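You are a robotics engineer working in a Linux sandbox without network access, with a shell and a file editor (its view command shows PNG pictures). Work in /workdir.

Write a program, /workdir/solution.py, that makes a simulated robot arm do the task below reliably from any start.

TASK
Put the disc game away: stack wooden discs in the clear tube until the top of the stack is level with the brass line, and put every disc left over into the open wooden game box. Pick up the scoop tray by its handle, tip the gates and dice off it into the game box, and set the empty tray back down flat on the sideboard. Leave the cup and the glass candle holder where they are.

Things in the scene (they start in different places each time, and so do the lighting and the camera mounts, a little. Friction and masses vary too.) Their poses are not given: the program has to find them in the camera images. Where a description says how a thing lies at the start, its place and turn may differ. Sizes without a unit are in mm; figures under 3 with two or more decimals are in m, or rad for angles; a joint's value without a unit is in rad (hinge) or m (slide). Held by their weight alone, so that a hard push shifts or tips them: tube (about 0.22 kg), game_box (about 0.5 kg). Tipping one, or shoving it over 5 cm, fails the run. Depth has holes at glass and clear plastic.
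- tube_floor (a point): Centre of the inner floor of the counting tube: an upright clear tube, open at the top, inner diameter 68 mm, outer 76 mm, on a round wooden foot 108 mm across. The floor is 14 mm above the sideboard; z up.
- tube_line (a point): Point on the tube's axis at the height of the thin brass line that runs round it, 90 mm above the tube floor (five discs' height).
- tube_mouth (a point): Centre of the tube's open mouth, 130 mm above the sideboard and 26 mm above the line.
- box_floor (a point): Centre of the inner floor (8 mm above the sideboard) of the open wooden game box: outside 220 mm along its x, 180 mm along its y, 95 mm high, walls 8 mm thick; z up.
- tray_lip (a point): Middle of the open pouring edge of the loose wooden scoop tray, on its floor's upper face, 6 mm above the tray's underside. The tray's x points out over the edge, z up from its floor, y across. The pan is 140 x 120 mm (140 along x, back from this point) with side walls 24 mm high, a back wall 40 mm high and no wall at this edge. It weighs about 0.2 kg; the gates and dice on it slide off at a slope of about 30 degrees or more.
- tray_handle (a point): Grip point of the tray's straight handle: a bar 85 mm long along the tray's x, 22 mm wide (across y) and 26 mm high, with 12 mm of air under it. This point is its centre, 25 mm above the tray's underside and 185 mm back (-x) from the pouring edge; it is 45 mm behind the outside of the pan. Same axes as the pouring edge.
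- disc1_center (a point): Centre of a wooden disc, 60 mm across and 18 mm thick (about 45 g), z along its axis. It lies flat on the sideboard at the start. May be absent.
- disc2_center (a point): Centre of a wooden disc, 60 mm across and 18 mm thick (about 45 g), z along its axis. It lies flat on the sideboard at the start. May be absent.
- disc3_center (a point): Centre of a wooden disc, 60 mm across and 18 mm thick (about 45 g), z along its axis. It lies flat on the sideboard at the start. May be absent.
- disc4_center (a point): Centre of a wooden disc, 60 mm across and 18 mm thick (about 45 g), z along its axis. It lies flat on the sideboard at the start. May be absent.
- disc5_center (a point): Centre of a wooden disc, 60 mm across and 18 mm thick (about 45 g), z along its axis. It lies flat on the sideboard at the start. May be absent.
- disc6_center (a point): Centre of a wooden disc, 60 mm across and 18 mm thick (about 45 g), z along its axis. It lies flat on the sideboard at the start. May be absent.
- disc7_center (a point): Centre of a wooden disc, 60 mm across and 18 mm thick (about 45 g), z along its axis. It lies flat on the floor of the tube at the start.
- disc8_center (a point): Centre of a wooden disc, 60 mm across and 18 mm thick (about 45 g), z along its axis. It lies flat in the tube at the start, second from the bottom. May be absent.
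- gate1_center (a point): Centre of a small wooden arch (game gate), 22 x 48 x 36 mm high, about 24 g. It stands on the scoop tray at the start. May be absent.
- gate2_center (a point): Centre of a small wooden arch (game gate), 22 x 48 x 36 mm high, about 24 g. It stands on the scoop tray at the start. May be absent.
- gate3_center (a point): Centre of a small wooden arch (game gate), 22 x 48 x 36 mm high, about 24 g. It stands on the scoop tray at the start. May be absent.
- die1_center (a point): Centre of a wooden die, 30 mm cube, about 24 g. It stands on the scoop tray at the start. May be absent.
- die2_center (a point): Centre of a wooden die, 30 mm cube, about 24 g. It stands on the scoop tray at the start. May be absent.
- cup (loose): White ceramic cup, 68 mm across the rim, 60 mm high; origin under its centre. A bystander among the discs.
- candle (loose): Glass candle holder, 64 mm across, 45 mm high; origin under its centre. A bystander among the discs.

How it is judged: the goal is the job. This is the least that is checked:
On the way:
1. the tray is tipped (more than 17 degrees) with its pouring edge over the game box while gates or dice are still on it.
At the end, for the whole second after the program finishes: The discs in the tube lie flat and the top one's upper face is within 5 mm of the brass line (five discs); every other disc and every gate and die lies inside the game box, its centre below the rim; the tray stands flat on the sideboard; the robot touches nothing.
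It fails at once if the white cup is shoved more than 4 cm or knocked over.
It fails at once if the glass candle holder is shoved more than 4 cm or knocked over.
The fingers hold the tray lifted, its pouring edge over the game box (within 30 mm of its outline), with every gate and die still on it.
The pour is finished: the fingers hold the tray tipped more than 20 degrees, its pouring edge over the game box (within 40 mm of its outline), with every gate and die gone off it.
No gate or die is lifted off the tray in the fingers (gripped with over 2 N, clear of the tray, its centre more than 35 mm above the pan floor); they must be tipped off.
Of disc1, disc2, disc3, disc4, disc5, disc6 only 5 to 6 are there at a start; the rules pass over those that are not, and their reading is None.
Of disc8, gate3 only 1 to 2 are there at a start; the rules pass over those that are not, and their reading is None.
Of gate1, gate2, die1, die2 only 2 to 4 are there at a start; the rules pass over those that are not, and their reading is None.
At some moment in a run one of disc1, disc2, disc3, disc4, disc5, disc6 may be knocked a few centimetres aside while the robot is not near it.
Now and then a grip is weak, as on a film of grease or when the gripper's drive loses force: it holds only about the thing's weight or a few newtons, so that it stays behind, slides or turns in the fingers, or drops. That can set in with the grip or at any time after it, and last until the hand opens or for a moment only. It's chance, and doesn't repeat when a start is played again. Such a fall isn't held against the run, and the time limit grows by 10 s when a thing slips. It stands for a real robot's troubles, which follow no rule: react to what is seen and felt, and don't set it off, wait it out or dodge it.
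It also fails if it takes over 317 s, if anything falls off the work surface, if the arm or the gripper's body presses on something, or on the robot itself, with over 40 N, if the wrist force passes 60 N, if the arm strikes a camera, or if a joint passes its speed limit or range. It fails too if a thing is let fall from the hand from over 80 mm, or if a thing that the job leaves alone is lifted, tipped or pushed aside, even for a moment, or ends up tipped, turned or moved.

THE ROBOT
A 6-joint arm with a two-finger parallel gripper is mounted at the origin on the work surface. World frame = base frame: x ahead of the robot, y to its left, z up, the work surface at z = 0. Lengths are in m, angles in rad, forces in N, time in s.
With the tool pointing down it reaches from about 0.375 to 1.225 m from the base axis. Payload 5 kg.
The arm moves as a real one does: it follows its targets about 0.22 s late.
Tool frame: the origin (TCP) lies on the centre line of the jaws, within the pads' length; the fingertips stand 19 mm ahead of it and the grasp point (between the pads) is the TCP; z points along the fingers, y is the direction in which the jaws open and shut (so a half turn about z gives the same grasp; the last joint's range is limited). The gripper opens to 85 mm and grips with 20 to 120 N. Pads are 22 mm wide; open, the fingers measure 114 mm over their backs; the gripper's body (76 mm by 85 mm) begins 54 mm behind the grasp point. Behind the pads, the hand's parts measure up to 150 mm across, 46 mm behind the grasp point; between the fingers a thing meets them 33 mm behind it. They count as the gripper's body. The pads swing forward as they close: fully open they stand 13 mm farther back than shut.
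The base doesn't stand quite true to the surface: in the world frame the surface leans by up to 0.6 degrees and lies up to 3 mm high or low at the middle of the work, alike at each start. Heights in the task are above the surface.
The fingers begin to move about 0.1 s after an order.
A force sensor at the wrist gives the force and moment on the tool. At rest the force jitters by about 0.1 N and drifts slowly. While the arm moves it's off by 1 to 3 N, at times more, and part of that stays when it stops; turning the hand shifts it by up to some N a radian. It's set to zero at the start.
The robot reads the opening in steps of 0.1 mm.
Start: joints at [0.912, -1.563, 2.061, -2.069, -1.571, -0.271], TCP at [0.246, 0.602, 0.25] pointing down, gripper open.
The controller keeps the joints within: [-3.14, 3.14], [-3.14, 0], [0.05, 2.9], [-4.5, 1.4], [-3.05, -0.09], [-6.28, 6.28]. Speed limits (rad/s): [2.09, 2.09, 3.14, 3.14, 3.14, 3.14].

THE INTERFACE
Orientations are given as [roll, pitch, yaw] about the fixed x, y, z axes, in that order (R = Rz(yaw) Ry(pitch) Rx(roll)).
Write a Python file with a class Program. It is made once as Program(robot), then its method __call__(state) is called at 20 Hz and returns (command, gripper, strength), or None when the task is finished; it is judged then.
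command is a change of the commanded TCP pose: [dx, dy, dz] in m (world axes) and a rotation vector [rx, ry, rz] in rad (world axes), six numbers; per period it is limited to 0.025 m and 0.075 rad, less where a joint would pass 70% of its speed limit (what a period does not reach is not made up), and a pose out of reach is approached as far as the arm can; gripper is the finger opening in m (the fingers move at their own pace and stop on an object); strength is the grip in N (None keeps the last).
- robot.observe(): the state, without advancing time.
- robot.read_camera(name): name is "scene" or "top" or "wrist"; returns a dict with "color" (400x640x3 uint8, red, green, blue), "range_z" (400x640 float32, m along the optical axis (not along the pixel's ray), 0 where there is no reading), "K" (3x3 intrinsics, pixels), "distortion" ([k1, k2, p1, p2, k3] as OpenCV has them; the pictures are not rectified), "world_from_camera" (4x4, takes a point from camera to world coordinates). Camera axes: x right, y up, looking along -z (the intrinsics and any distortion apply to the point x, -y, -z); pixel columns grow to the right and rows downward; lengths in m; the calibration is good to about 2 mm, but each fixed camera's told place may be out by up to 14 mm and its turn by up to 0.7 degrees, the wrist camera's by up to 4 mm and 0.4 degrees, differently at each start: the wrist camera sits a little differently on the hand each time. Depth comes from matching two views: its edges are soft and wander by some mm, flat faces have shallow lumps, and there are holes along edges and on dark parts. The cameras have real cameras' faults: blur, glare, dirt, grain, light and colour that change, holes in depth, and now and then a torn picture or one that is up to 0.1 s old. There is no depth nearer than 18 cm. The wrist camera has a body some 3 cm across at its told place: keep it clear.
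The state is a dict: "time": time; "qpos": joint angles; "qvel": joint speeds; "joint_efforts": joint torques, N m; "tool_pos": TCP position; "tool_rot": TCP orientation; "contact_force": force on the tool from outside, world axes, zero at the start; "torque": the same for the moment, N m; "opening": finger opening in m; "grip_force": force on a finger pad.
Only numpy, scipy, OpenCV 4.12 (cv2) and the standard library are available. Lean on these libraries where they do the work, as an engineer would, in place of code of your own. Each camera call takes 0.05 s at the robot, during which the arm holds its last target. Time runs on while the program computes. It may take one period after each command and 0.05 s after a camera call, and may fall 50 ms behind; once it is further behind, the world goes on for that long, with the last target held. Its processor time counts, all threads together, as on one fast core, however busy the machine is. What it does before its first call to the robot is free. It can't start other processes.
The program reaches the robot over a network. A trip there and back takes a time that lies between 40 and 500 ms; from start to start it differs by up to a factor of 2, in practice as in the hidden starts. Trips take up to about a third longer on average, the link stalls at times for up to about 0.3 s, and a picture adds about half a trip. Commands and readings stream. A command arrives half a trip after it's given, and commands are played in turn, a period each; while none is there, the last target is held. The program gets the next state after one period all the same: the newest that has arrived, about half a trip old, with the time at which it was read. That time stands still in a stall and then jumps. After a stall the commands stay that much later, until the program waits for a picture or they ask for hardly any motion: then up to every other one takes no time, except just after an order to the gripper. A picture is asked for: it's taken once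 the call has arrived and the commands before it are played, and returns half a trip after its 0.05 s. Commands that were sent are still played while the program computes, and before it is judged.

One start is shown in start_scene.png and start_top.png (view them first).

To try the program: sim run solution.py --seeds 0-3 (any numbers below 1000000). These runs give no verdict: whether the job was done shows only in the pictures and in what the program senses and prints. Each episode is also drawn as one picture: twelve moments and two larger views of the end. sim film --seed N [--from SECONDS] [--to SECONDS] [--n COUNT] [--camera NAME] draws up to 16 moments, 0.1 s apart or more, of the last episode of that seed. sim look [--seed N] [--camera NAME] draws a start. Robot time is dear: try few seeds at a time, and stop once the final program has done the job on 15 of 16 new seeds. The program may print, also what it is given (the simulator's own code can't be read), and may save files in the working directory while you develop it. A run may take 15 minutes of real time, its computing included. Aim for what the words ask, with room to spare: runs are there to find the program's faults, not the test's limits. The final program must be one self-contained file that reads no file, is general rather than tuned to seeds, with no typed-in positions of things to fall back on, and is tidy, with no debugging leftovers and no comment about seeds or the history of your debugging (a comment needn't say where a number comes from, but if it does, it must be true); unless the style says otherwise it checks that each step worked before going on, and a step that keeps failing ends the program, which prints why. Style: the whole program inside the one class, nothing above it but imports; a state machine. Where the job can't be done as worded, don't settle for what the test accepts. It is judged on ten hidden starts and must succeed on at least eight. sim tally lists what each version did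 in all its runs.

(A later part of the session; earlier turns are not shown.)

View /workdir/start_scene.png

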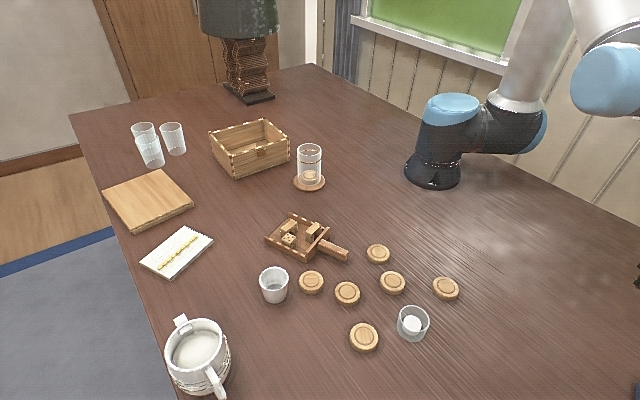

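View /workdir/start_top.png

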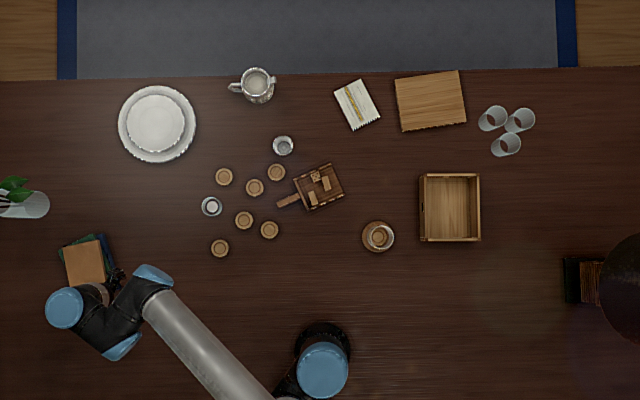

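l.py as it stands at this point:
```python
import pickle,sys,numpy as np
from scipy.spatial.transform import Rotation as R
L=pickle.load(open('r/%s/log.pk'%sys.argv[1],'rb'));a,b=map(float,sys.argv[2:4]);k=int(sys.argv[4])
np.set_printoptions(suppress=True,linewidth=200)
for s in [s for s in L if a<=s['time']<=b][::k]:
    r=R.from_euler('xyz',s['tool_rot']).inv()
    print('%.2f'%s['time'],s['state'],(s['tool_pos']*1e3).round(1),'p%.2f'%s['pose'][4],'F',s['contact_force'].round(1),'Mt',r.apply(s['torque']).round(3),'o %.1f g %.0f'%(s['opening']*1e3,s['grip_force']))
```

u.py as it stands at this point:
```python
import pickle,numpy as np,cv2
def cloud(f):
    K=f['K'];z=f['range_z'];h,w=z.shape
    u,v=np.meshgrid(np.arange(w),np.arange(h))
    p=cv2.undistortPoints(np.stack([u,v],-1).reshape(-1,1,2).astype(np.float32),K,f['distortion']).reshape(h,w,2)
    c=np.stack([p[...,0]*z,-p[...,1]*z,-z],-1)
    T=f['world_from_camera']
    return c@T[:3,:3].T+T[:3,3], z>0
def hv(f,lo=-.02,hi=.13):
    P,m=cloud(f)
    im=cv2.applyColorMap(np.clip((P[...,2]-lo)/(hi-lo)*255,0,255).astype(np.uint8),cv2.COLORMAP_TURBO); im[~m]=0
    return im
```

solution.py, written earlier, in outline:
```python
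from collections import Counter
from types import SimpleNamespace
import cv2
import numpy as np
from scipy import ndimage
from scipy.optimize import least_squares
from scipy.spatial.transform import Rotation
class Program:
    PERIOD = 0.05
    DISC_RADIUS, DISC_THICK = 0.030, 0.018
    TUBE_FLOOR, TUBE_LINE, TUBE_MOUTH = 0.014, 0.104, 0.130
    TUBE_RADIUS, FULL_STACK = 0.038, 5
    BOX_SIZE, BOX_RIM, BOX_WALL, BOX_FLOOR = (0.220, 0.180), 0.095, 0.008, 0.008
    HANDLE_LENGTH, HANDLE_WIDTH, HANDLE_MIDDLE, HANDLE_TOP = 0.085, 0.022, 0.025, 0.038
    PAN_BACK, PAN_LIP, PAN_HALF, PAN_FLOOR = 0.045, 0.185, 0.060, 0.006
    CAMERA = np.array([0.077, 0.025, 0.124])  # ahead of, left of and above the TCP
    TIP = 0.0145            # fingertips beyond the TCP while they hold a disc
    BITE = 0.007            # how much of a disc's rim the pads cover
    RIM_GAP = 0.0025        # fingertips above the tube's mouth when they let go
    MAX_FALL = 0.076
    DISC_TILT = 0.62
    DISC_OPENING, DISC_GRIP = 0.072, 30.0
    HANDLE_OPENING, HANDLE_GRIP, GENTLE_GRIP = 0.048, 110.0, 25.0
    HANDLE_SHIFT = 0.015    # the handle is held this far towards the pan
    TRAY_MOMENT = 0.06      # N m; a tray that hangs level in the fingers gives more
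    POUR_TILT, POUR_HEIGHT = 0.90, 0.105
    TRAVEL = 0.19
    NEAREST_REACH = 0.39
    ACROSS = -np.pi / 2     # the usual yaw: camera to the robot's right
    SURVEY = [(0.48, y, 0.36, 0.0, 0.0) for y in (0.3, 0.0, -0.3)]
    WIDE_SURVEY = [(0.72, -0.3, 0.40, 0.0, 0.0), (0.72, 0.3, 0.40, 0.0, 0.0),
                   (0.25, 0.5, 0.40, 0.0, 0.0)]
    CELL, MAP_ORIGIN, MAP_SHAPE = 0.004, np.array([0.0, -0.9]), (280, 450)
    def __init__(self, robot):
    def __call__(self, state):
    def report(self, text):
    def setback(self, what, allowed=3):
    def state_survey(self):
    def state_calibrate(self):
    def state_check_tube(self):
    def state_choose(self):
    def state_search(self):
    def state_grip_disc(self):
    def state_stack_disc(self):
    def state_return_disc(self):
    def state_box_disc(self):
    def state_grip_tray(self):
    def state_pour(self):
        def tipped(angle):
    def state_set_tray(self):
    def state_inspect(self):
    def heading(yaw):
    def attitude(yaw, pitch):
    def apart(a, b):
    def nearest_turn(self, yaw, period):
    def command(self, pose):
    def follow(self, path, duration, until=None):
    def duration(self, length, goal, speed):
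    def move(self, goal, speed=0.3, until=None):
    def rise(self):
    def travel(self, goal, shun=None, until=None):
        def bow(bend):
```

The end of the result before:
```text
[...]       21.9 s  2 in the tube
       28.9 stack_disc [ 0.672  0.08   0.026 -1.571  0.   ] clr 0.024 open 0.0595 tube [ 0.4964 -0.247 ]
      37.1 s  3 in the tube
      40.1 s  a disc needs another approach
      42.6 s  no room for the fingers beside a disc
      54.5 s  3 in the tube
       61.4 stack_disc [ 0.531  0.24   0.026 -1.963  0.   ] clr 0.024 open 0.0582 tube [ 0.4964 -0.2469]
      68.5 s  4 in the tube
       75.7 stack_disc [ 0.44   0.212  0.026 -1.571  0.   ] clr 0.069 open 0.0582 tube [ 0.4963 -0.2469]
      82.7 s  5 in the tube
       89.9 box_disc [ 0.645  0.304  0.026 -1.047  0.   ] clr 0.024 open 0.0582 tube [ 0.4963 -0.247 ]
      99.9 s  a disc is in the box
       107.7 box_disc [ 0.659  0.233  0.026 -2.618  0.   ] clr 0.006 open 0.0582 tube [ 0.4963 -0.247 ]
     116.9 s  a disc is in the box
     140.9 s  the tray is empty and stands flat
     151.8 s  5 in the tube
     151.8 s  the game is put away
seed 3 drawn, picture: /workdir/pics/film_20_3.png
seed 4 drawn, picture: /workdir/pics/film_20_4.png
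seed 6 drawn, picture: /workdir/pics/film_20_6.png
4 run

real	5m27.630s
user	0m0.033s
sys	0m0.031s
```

```bash
cd /workdir; python3 - <<'E'
s=open('dbg.txt').read()
s=s.replace("s.tag=len(os.listdir('/workdir/r')); os.mkdir('/workdir/r/%d'%s.tag); print('TAG',s.tag)","""s.tag=len(os.listdir('/workdir/r'))
        while True:
            try: os.mkdir('/workdir/r/%d'%s.tag); break
            except FileExistsError: s.tag+=1
        print('TAG',s.tag)""")
s=s.replace("mount=s.mount,","mount=s.mount,terrain=s.terrain,discs=s.discs,tube=s.tube,box=s.box,tray=s.tray,stack=s.stack,")
open('dbg.txt','w').write(s)
E
python3 l.py 1 26.5 30.5 3; python3 l.py 1 107.5 111.5 3; python3 l.py 1 58.5 66 4;python3 l.py 1 172 177 4
cat > m.py <<'E'
from u import *
import sys,glob
F=[pickle.load(open(f,'rb')) for f in sorted(glob.glob('r/%s/f*.pk'%sys.argv[1]))]
ims=[]
for t in map(float,sys.argv[2:]):
    i=int(np.argmin([abs(f['t']-t) for f in F]));f=F[i];print(i,f['t'],f['state'],f['pose'])
    ims.append(np.vstack([f['color'][...,::-1],hv(f,-.01,.08)]))
cv2.imwrite('a.png',np.hstack(ims))
E
python3 m.py 3 40 42.5 104;cp a.png b.png; python3 m.py 1 143 26 107
```

View /workdir/b.png

View /workdir/a.png

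```text
26.53 grip_disc [657.9 264.8  90.8] p0.00 F [-2.7 -2.6  0.6] Mt [-0.006  0.019 -0.011] o 72.0 g 0
26.66 grip_disc [657.8 264.8  69.8] p0.00 F [-1.1 -1.3 -0.5] Mt [-0.004  0.012  0.012] o 72.0 g 0
26.82 grip_disc [657.4 264.7  49.8] p0.00 F [-0.8 -2.3 -0. ] Mt [-0.024  0.041  0.023] o 72.0 g 0
26.96 grip_disc [657.4 264.7  43. ] p0.00 F [-1.1 -2.4 -0.4] Mt [-0.023  0.022 -0.007] o 72.0 g 0
27.13 grip_disc [657.5 264.8  35.7] p0.00 F [-1.9 -2.4  0. ] Mt [-0.01   0.02  -0.003] o 72.0 g 0
27.27 grip_disc [657.5 264.7  29.3] p0.00 F [-2.2 -1.3 -0.3] Mt [-0.007  0.038 -0.017] o 72.0 g 0
27.43 grip_disc [657.4 264.7  24.4] p0.00 F [-1.6 -2.2 -0.7] Mt [-0.004  0.023  0.01 ] o 72.0 g 0
27.56 grip_disc [657.5 264.7  23. ] p0.00 F [-1.3 -2.  -0.7] Mt [-0.021  0.033  0.021] o 72.0 g 0
27.71 grip_disc [657.5 264.7  22.6] p0.00 F [-1.4 -2.4 -0.1] Mt [-0.029  0.005 -0.019] o 72.0 g 0
27.86 grip_disc [657.5 264.8  22.5] p0.00 F [-1.4 -2.4 -0. ] Mt [-0.02   0.026  0.006] o 72.0 g 0
28.02 grip_disc [657.8 264.8  22.8] p0.00 F [-2.2 -2.2  7. ] Mt [-0.432  0.06  -0.   ] o 58.3 g 31
28.16 grip_disc [657.8 264.8  22.8] p0.00 F [-2.5 -2.5  6. ] Mt [-0.368  0.083 -0.011] o 58.3 g 31
28.32 grip_disc [657.5 264.7  22.5] p0.00 F [-1.4 -2.3  0. ] Mt [0.006 0.02  0.011] o 59.8 g 2
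28.48 grip_disc [657.5 264.8  22.5] p0.00 F [-1.2 -2.2 -0.1] Mt [ 0.009  0.025 -0.007] o 59.8 g 2
28.62 grip_disc [657.4 264.7  25.3] p0.00 F [-1.  -2.4 -1.3] Mt [0.008 0.024 0.027] o 59.8 g 1
28.78 grip_disc [657.6 264.8  35.2] p0.00 F [-1.2 -1.8  1.2] Mt [-0.017  0.026 -0.009] o 47.3 g 0
28.93 grip_disc [657.4 264.7  44.4] p0.00 F [-2.  -2.4 -1.9] Mt [-0.013  0.029  0.004] o 25.1 g 0
29.08 grip_disc [657.5 264.7  67.4] p0.00 F [-1.1 -3.2 -0.9] Mt [-0.027  0.017  0.015] o 0.7 g 0
29.23 grip_disc [658.  264.8 100.7] p0.00 F [-1.7 -2.3 -0.9] Mt [-0.028  0.017  0.004] o 0.0 g 0
29.38 search [658.3 264.9 139.8] p0.00 F [-1.3 -2.3  2.2] Mt [-0.04   0.042  0.019] o 0.0 g 0
29.51 search [658.3 264.9 167.6] p0.00 F [-2.4 -2.9  1.1] Mt [-0.016  0.041  0.008] o 0.0 g 0
29.68 search [657.2 265.  183.2] p0.00 F [-0.7 -1.8 -0.2] Mt [0.013 0.03  0.011] o 18.3 g 0
29.81 search [653.9 265.5 189. ] p0.00 F [-1.3 -2.4 -1. ] Mt [ 0.013  0.033 -0.002] o 38.3 g 0
29.97 search [646.4 267.  196.9] p0.00 F [-1.1 -3.4  1.3] Mt [0.019 0.041 0.022] o 61.7 g 0
30.12 search [635.  269.3 208. ] p0.00 F [ 0.6 -2.5  0.4] Mt [0.01  0.037 0.009] o 83.2 g 0
30.26 search [622.9 271.7 219.6] p0.00 F [-2.1 -1.8  1. ] Mt [-0.013  0.039  0.007] o 85.0 g 0
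30.42 search [606.2 275.  235.6] p0.00 F [-0.1 -5.1 -1.1] Mt [0.004 0.042 0.013] o 85.0 g 0
107.50 grip_disc [376.  331.9  83.3] p0.00 F [ 0.4 -1.9  0.2] Mt [-0.021  0.03   0.014] o 72.0 g 0
107.65 grip_disc [375.8 331.8  59. ] p0.00 F [-1.2 -2.4 -1. ] Mt [0.008 0.011 0.017] o 72.0 g 0
107.80 grip_disc [375.4 331.7  45.1] p0.00 F [-1.5 -1.5 -0.6] Mt [-0.02   0.024  0.028] o 72.0 g 0
107.95 grip_disc [375.5 331.7  38.8] p0.00 F [-0.8 -3.7  0.6] Mt [-0.025  0.007 -0.   ] o 72.0 g 0
108.10 grip_disc [375.5 331.7  32.6] p0.00 F [-0.8 -2.1  0.1] Mt [-0.021  0.035  0.023] o 72.0 g 0
108.25 grip_disc [375.5 331.7  26.4] p0.00 F [-1.1 -1.4 -0.5] Mt [-0.016  0.027  0.   ] o 72.0 g 0
108.40 grip_disc [375.4 331.6  22.2] p0.00 F [-0.8 -2.  -0. ] Mt [-0.015  0.04  -0.009] o 72.0 g 0
108.53 grip_disc [375.4 331.7  20.9] p0.00 F [-1.3 -2.4 -0.1] Mt [-0.028  0.035 -0.004] o 72.0 g 0
108.64 grip_disc [375.4 331.7  20.5] p0.00 F [-0.8 -2.   0.2] Mt [-0.005  0.025  0.008] o 72.0 g 0
108.85 grip_disc [375.4 331.7  20.4] p0.00 F [-0.9 -2.   0.3] Mt [-0.018  0.044 -0.005] o 72.0 g 0
108.99 grip_disc [375.5 331.7  20.4] p0.00 F [-0.8 -2.1 -0.1] Mt [-0.012  0.014  0.009] o 70.6 g 0
109.15 grip_disc [375.8 331.8  20.6] p0.00 F [-3.1 -3.  11. ] Mt [-0.868  0.124  0.011] o 58.4 g 30
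109.30 grip_disc [375.6 331.8  20.5] p0.00 F [-0.5 -1.9  1.3] Mt [0.152 0.005 0.013] o 58.2 g 34
109.45 grip_disc [375.4 331.7  20.3] p0.00 F [-0.9 -2.  -0. ] Mt [0.004 0.025 0.017] o 59.9 g 1
109.59 grip_disc [375.5 331.7  20.4] p0.00 F [-0.9 -2.3  0.1] Mt [-0.002  0.023  0.02 ] o 59.9 g 1
109.74 grip_disc [375.4 331.6  22. ] p0.00 F [-1.2 -1.9 -0.4] Mt [0.011 0.042 0.006] o 59.9 g 1
109.90 grip_disc [375.5 331.7  30.3] p0.00 F [-1.3 -2.6  0.1] Mt [-0.033  0.033  0.002] o 53.6 g 0
110.04 grip_disc [375.5 331.7  38. ] p0.00 F [-0.3 -1.7 -1.1] Mt [-0.008  0.02   0.006] o 31.6 g 0
110.21 grip_disc [375.4 331.7  54.9] p0.00 F [-1.1 -2.7 -0.7] Mt [-0.015  0.032  0.019] o 4.9 g 0
110.35 grip_disc [376.  331.9  83.8] p0.00 F [-1.5 -1.6 -1. ] Mt [-0.015  0.038  0.011] o 0.0 g 0
110.48 search [376.5 332.1 118.2] p0.00 F [-0.2 -0.8  1. ] Mt [-0.026  0.016  0.02 ] o 0.0 g 0
110.63 search [376.6 332.2 154.5] p0.00 F [ 0.1 -1.8  1.3] Mt [-0.015  0.033  0.007] o 0.0 g 0
110.80 search [376.3 331.9 177.5] p0.00 F [ 0.  -3.1  0.2] Mt [-0.042  0.007  0.011] o 9.6 g 0
110.95 search [377.6 331.2 186.1] p0.00 F [-2.1 -2.6 -0. ] Mt [-0.057  0.016  0.015] o 32.0 g 0
111.03 search [379.5 330.5 190.2] p0.00 F [ 0.1 -2.4 -0. ] Mt [-0.041 -0.01   0.004] o 43.3 g 0
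111.24 search [389.6 327.5 207.3] p0.00 F [-0.2 -2.5 -0. ] Mt [-0.042 -0.011  0.006] o 74.6 g 0
111.40 search [400.2 324.3 224.6] p0.00 F [-1.3 -2.4  0.3] Mt [-0.038 -0.002  0.023] o 85.0 g 0
58.53 grip_disc [619.  167.4  62.3] p0.00 F [-1.7 -2.6 -1.1] Mt [-0.012  0.024 -0.009] o 72.0 g 0
58.74 grip_disc [618.7 167.4  44.7] p0.00 F [-1.4 -2.1 -1.3] Mt [-0.027  0.022  0.011] o 72.0 g 0
58.92 grip_disc [618.7 167.4  38.8] p0.00 F [-1.8 -2.1  0.6] Mt [0.012 0.026 0.009] o 72.0 g 0
59.15 grip_disc [618.7 167.4  29.5] p0.00 F [-2.2 -1.8 -0.1] Mt [-0.017  0.021  0.004] o 72.0 g 0
59.33 grip_disc [618.6 167.4  24.1] p0.00 F [-1.4 -2.1 -0. ] Mt [-0.025  0.032 -0.002] o 72.0 g 0
59.54 grip_disc [618.7 167.4  22.6] p0.00 F [-1.4 -2.4  0.3] Mt [-0.031  0.047  0.021] o 72.0 g 0
59.72 grip_disc [618.7 167.4  22.5] p0.00 F [-1.2 -2.   0.4] Mt [-0.021  0.029  0.012] o 72.0 g 0
59.94 grip_disc [619.  167.4  22.8] p0.00 F [-2.8 -2.1  7.9] Mt [-0.554  0.029 -0.005] o 58.3 g 30
60.12 grip_disc [618.7 167.4  22.5] p0.00 F [-1.6 -1.9 -0.3] Mt [-0.015  0.029  0.006] o 59.1 g 15
60.35 grip_disc [618.7 167.4  22.5] p0.00 F [-1.5 -2.1 -0.5] Mt [-0.01   0.029  0.   ] o 59.2 g 13
60.53 grip_disc [618.5 167.4  27.4] p0.00 F [-1.8 -2.2 -0.3] Mt [-0.02   0.04   0.017] o 59.2 g 13
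60.74 grip_disc [618.7 167.4  40.5] p0.00 F [-0.3 -2.3 -1.3] Mt [-0.013  0.031  0.006] o 59.2 g 13
60.94 grip_disc [618.7 167.4  65.7] p0.00 F [-0.5 -2.  -1.2] Mt [-0.027  0.028  0.006] o 59.2 g 13
61.14 grip_disc [619.4 167.4 113.8] p0.00 F [-2.  -3.2  1.2] Mt [-0.01   0.038 -0.001] o 59.2 g 13
61.33 stack_disc [619.6 167.4 158.5] p0.00 F [-1.5 -2.6  1.8] Mt [-0.016  0.027 -0.008] o 59.2 g 13
61.53 stack_disc [619.7 166.4 182.2] p0.00 F [-1.6 -3.3  1.1] Mt [-0.047 -0.003  0.026] o 59.2 g 13
61.74 stack_disc [621.3 163.2 186. ] p0.00 F [-1.6 -1.3 -0.4] Mt [-0.061 -0.028  0.021] o 59.2 g 13
61.94 stack_disc [628.2 151.4 186.6] p0.00 F [-1.5 -1.7 -0.3] Mt [-0.042 -0.04   0.011] o 59.2 g 13
62.12 stack_disc [640.5 129.8 186.8] p0.00 F [-2.  -1.8 -0.3] Mt [-0.016 -0.015 -0.002] o 59.2 g 13
62.34 stack_disc [658.5  94.7 187.1] p0.00 F [-1.4 -1.1 -0.8] Mt [-0.03   0.01  -0.001] o 59.2 g 13
62.52 stack_disc [673.5  59.7 187.3] p0.00 F [-0.3 -2.1 -0.3] Mt [0.001 0.003 0.006] o 59.2 g 13
62.74 stack_disc [687.3  15.8 187.5] p0.00 F [ 0.7 -1.1 -2.3] Mt [0.015 0.038 0.014] o 59.2 g 13
62.92 stack_disc [692.8 -19.2 187.6] p0.00 F [ 1.9 -1.4  0.2] Mt [0.028 0.026 0.018] o 59.2 g 13
63.15 stack_disc [689.6 -62.2 187.7] p0.00 F [-2.4 -1.5 -0.6] Mt [ 0.044  0.06  -0.003] o 59.2 g 13
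63.34 stack_disc [676.9 -92.3 187.6] p0.00 F [-0.7 -3.1 -0.8] Mt [0.024 0.064 0.012] o 59.2 g 13
63.55 stack_disc [ 652.8 -118.6  187.7] p0.00 F [-1.6 -2.5 -1.2] Mt [0.03  0.063 0.007] o 59.2 g 13
63.74 stack_disc [ 622.1 -136.3  187.7] p0.00 F [-0.5 -3.1  0.3] Mt [0.037 0.065 0.008] o 59.2 g 13
63.93 stack_disc [ 585.2 -148.   187.6] p0.00 F [-0.9 -1.5  0.2] Mt [ 0.015  0.065 -0.012] o 59.2 g 13
64.14 stack_disc [ 541.4 -154.8  187.5] p0.00 F [ 1.5 -3.4  0.9] Mt [-0.009  0.07   0.002] o 59.2 g 13
64.35 stack_disc [ 498.1 -156.8  187.2] p0.00 F [-0.6 -3.8 -0.6] Mt [-0.045  0.046  0.004] o 59.2 g 13
64.55 stack_disc [ 461.8 -156.1  186.9] p0.00 F [ 0.2 -2.1 -0.9] Mt [-0.07   0.04   0.008] o 59.2 g 13
64.72 stack_disc [ 438.6 -154.6  186.6] p0.00 F [-2.3 -1.3 -2. ] Mt [-0.095  0.028  0.016] o 59.2 g 13
64.92 stack_disc [ 422.7 -153.2  186.3] p0.00 F [-2.6 -1.8 -0.6] Mt [-0.068  0.038  0.022] o 59.2 g 13
65.15 stack_disc [ 418.9 -152.8  186.2] p0.00 F [-1.8 -2.  -0.3] Mt [-0.026  0.018  0.015] o 59.2 g 13
65.34 stack_disc [ 418.5 -152.8  186.1] p0.00 F [-1.3 -2.1 -0.3] Mt [-0.015  0.029  0.017] o 59.2 g 13
65.53 stack_disc [ 418.5 -152.8  185.2] p0.00 F [-1.7 -2.6 -0.3] Mt [-0.019  0.024  0.02 ] o 59.2 g 13
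65.75 stack_disc [ 418.5 -152.9  171.8] p0.00 F [-1.1 -2.5 -0.8] Mt [-0.014  0.047  0.002] o 59.2 g 13
65.95 stack_disc [ 418.3 -152.7  159.9] p0.00 F [-1.1 -2.2 -1.2] Mt [-0.021  0.041  0.008] o 59.2 g 13
172.04 pour [ 594.3 -105.1  171.2] p0.00 F [-1.5 -2.4 -2.6] Mt [0.    0.009 0.012] o 20.6 g 109
172.24 pour [591.5 -91.4 170.2] p0.00 F [-2.  -3.1 -2.5] Mt [0.025 0.041 0.009] o 20.6 g 109
172.44 pour [584.3 -57.6 169.9] p0.00 F [ 0.2 -2.  -1.2] Mt [ 0.011 -0.029 -0.006] o 20.6 g 109
172.63 pour [575.2 -15.2 169.7] p0.00 F [-1.4 -2.5 -2.4] Mt [-0.014 -0.109  0.003] o 20.6 g 109
172.82 set_tray [566.2  25.4 169.5] p0.00 F [-1.3 -1.8 -2.4] Mt [-0.018 -0.192 -0.004] o 20.6 g 109
173.04 set_tray [559.6  53.8 169.3] p0.00 F [-0.8 -1.6 -2.6] Mt [-0.012 -0.265  0.001] o 20.6 g 109
173.24 set_tray [558.2  60.2 165. ] p0.00 F [-2.  -2.7 -0.6] Mt [-0.015 -0.132  0.004] o 20.6 g 109
173.45 set_tray [558.   61.2 148.9] p0.00 F [-1.  -1.6 -2.2] Mt [-0.009 -0.106 -0.001] o 20.6 g 109
173.64 set_tray [558.   61.2 125.7] p0.00 F [-0.8 -1.7 -2.1] Mt [-0.018 -0.106 -0.006] o 20.6 g 109
173.83 set_tray [558.1  61.3  98.6] p0.00 F [ 0.9 -2.3 -2.3] Mt [-0.023 -0.094  0.004] o 20.6 g 109
174.04 set_tray [558.1  61.3  70.1] p0.00 F [ 0.8 -2.6 -1.9] Mt [ 0.002 -0.109  0.011] o 20.6 g 109
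174.22 set_tray [557.8  61.3  50.3] p0.00 F [ 0.  -1.7 -3.3] Mt [-0.009 -0.107 -0.002] o 20.6 g 109
174.44 set_tray [557.7  61.3  38.7] p0.00 F [-0.6 -2.4 -2.2] Mt [-0.029 -0.117  0.022] o 20.6 g 109
174.65 set_tray [557.7  61.3  36.6] p0.00 F [-0.9 -1.6 -1.9] Mt [ 0.007 -0.09   0.008] o 20.6 g 109
174.85 set_tray [557.7  61.3  36.4] p0.00 F [-0.7 -1.9 -2. ] Mt [-0.011 -0.106  0.007] o 20.6 g 109
175.04 set_tray [557.7  61.3  36.3] p0.00 F [-0.7 -2.  -2.2] Mt [-0.011 -0.111  0.013] o 21.7 g 24
175.24 set_tray [557.7  61.3  36.4] p0.00 F [-0.8 -1.9 -2. ] Mt [-0.013 -0.109  0.01 ] o 21.7 g 24
175.44 set_tray [557.7  61.3  36.3] p0.00 F [-0.7 -1.9 -2.3] Mt [-0.008 -0.102  0.008] o 21.7 g 24
175.61 set_tray [557.7  61.3  35.9] p0.00 F [-1.1 -2.  -2.1] Mt [-0.011 -0.103  0.004] o 21.7 g 24
175.84 set_tray [557.7  61.4  33.4] p0.00 F [-0.7 -2.5 -2.2] Mt [-0.007 -0.093  0.004] o 21.7 g 24
176.02 set_tray [557.8  61.3  30.5] p0.00 F [-1.  -2.1 -2.2] Mt [ 0.002 -0.109  0.009] o 21.7 g 24
176.24 set_tray [557.7  61.3  26.5] p0.00 F [-0.7 -1.7 -1.9] Mt [-0.016 -0.111  0.006] o 21.7 g 24
176.44 set_tray [557.8  61.3  23.8] p0.00 F [-0.9 -1.4  0.2] Mt [-0.004  0.086  0.031] o 21.7 g 24
176.64 set_tray [557.9  61.3  22.7] p0.00 F [-1.2 -1.6  0.3] Mt [0.031 0.102 0.015] o 21.7 g 24
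176.85 set_tray [557.9  61.3  22.5] p0.00 F [-1.3 -1.4  0.5] Mt [0.018 0.103 0.038] o 21.7 g 24
12 40.1083 grip_disc [ 0.64695365  0.1724232   0.1231114  -1.83259571  0.        ]
13 42.6083 grip_disc [ 0.65859635  0.23204924  0.12323684 -1.83259571  0.        ]
25 103.8667 grip_disc [ 0.65975495  0.23217234  0.12314816 -2.61799388  0.        ]
32 143.05 grip_disc [ 0.63493832  0.33354353  0.12341545 -1.96349541  0.        ]
8 25.3667 grip_disc [ 0.65770142  0.26539964  0.12320513 -1.57079633  0.        ]
24 106.3083 grip_disc [ 0.37598665  0.33205277  0.12367195 -1.30899694  0.        ]
```

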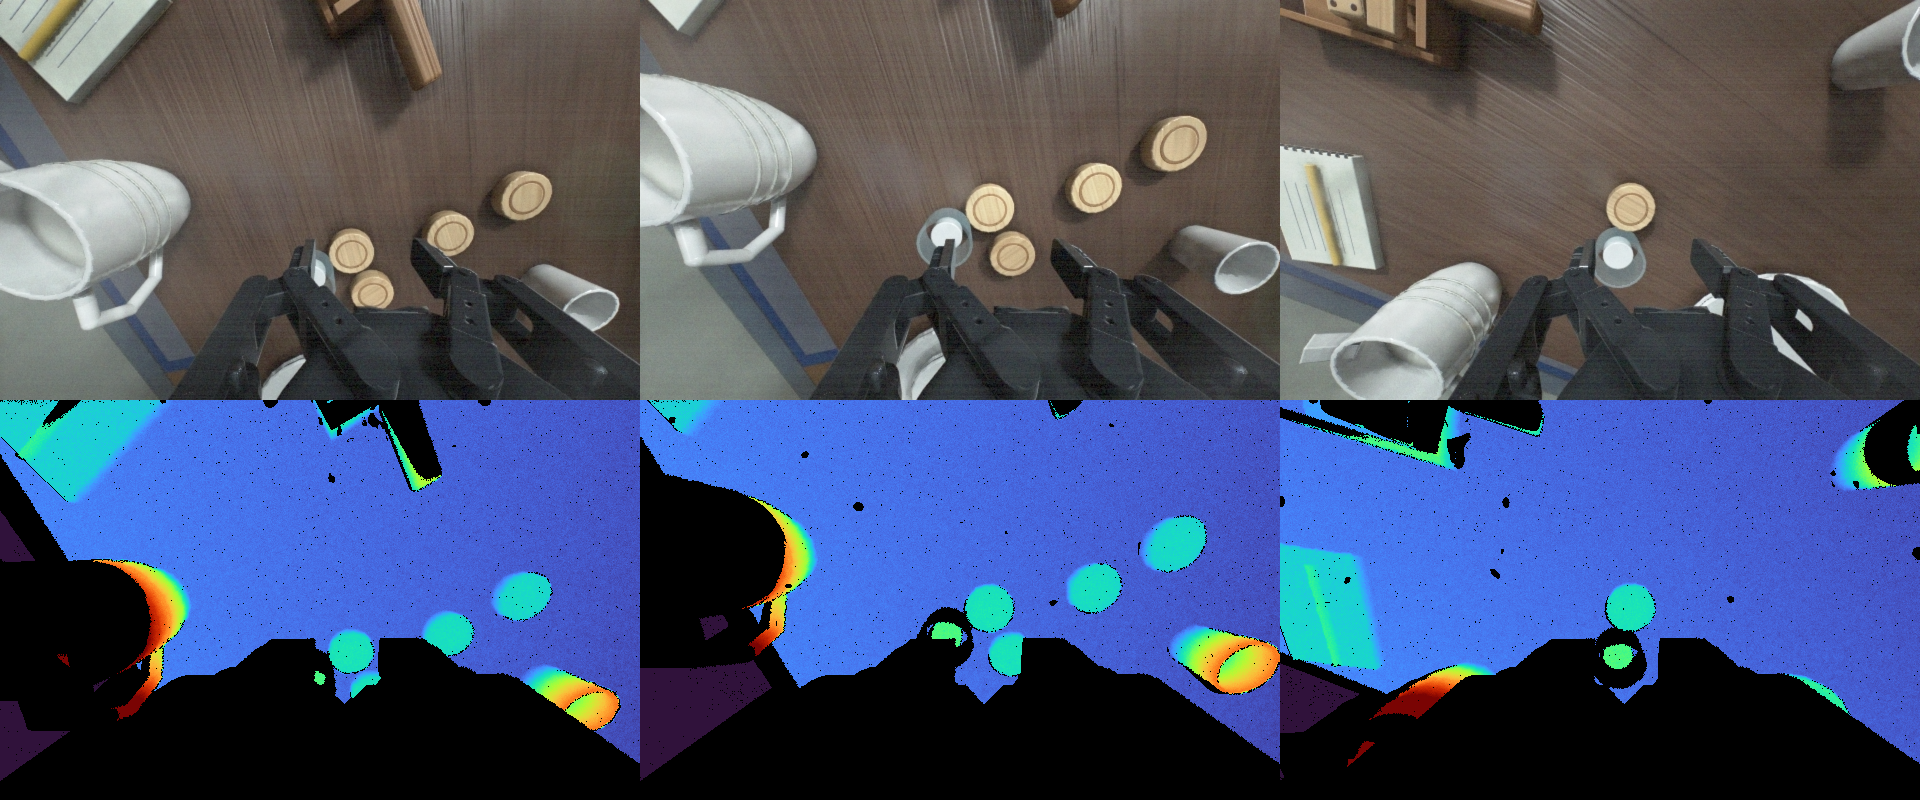

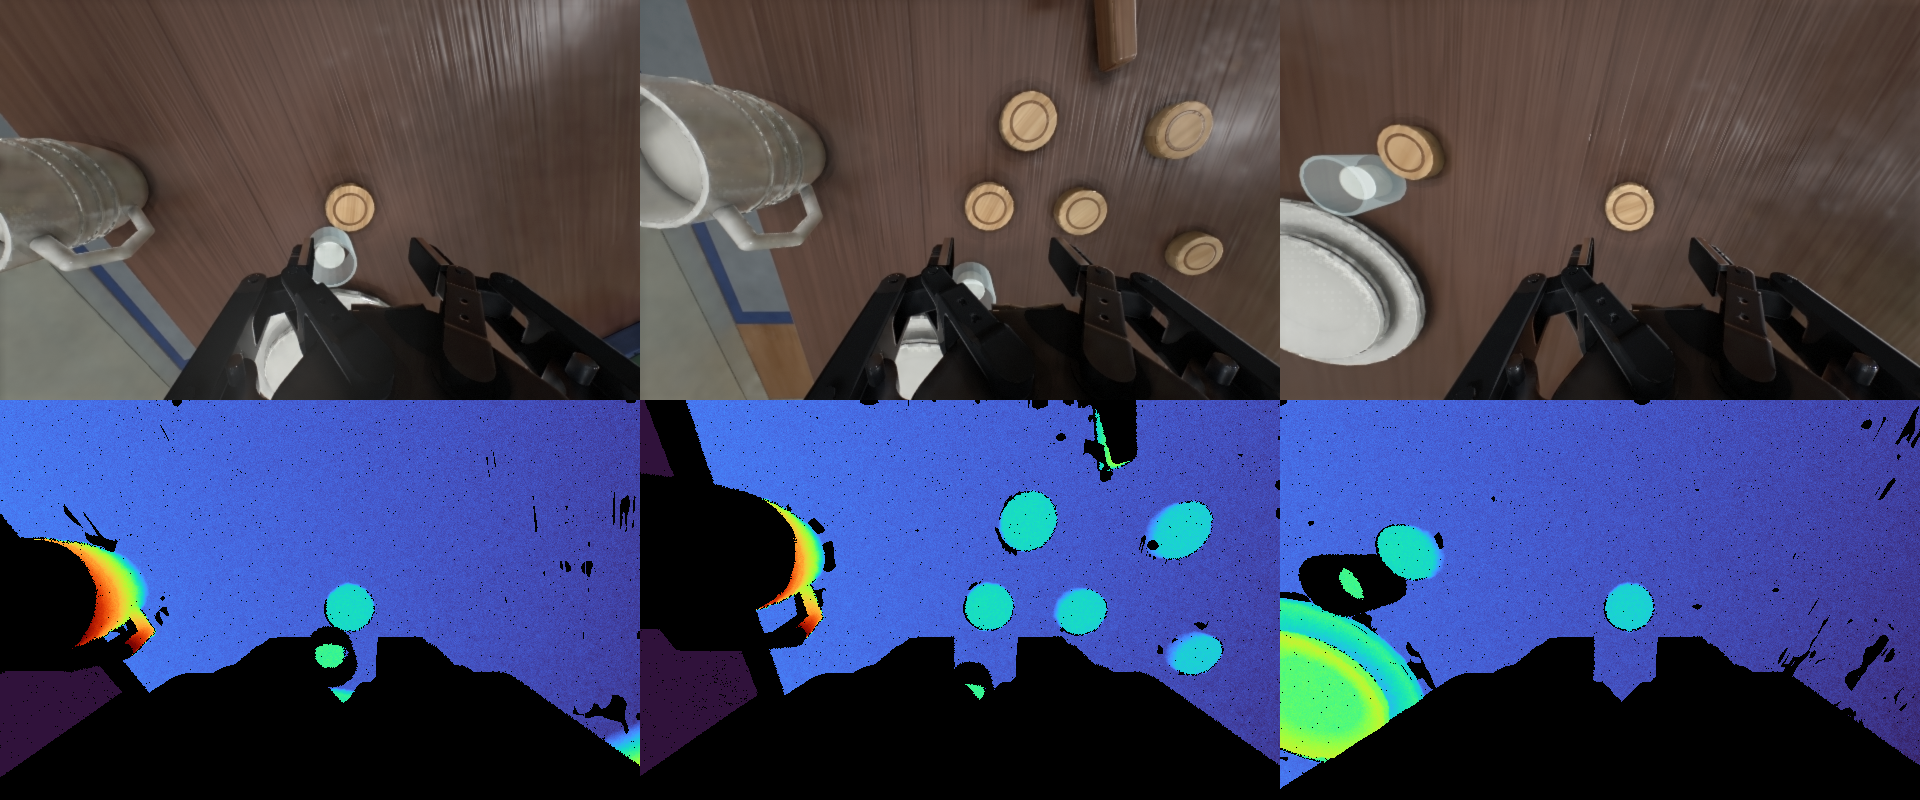

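```bash
cd /workdir; cat > m2.py <<'E'
from u import *
import glob
from solution import *
p=Program(None)
F=[pickle.load(open(f,'rb')) for f in sorted(glob.glob('r/2/f*.pk'))]
F=[f for f in F if f['state']=='stack_disc']
ims=[]
for f,tilt in zip(F[::2],(.62,0)):
    pose=f['pose'];print(pose)
    tcp=pose[:3]+[0,0,f['surface']@[pose[0],pose[1],1]]
    Rd=p.attitude(pose[3],tilt);top=tcp-[0,0,p.TIP]+p.BITE*Rd.apply([0,0,1])
    a=np.linspace(0,6.28,60);c=np.c_[np.cos(a),np.sin(a),0*a]
    T=f['world_from_camera'];m=f['mount'];o=p.to_world(np.zeros(3),T,m);A=np.linalg.inv((p.to_world(np.eye(3),T,m)-o).T)
    im=cv2.resize(f['color'][170:330,290:450,::-1],None,fx=6,fy=6,interpolation=cv2.INTER_CUBIC)
    for pts,col in ((top+Rd.apply(c*.03),(0,0,255)),(top+Rd.apply(c*.03-[0,0,.018]),(0,255,0)),(np.r_[.4486,.0122,.130-.004]+c*.034,(255,0,0))):
        q=(pts-o)@A.T;K=f['K'];u=K[0,0]*q[:,0]/-q[:,2]+K[0,2];v=K[1,1]*q[:,1]/q[:,2]+K[1,2]
        for x,y in zip(u,v):cv2.circle(im,(int((x-290+.5)*6),int((y-170+.5)*6)),2,col,-1)
    ims.append(im)
cv2.imwrite('a.png',np.hstack(ims))
E
python3 m2.py; cat > w.py <<'E'
import pickle,sys,numpy as np,glob
for t in sys.argv[1:]:
    L=pickle.load(open('r/%s/log.pk'%t,'rb'));t0=None;n=0;out=[]
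    for s in L:
        o=s['opening'];held=(.056<o<.0605 or .019<o<.0222)
        if t0 is None and held and s['grip_force']>.5: t0=s['time'];n+=1;seq=[]
        if t0 is not None:
            if held: seq.append((s['time']-t0,s['grip_force'],o))
            else:
                low=[x for x in seq[2:-2] if x[1]<(20 if x[2]>.04 else 21)]
                if low or o<seq[-1][2]: out.append('[t=%.0f w%.0f onset %s for %.1f g~%s held %.1f %s]'%(t0,seq[-1][2]*1e3,low and round(low[0][0],1),len(low)*.05,low and round(np.median([x[1] for x in low]),1),seq[-1][0],'LOST' if o<seq[-1][2] else ''))
                t0=None
    print(t,n,*out)
E
python3 w.py 0 1 2 3
```

View /workdir/a.png

```text
[ 0.44878173  0.01293664  0.147      -1.96349541  0.        ]
[ 0.44862441  0.01221569  0.147      -1.57079633  0.        ]
0 6
1 9 [t=28 w56 onset 0.3 for 0.4 g~1.8 held 0.7 LOST] [t=60 w59 onset 0.3 for 7.5 g~13.1 held 7.6 ] [t=109 w59 onset 0.3 for 0.5 g~1.0 held 0.8 LOST]
2 6
3 6 [t=27 w59 onset 0.3 for 7.1 g~6.5 held 7.9 ]
```

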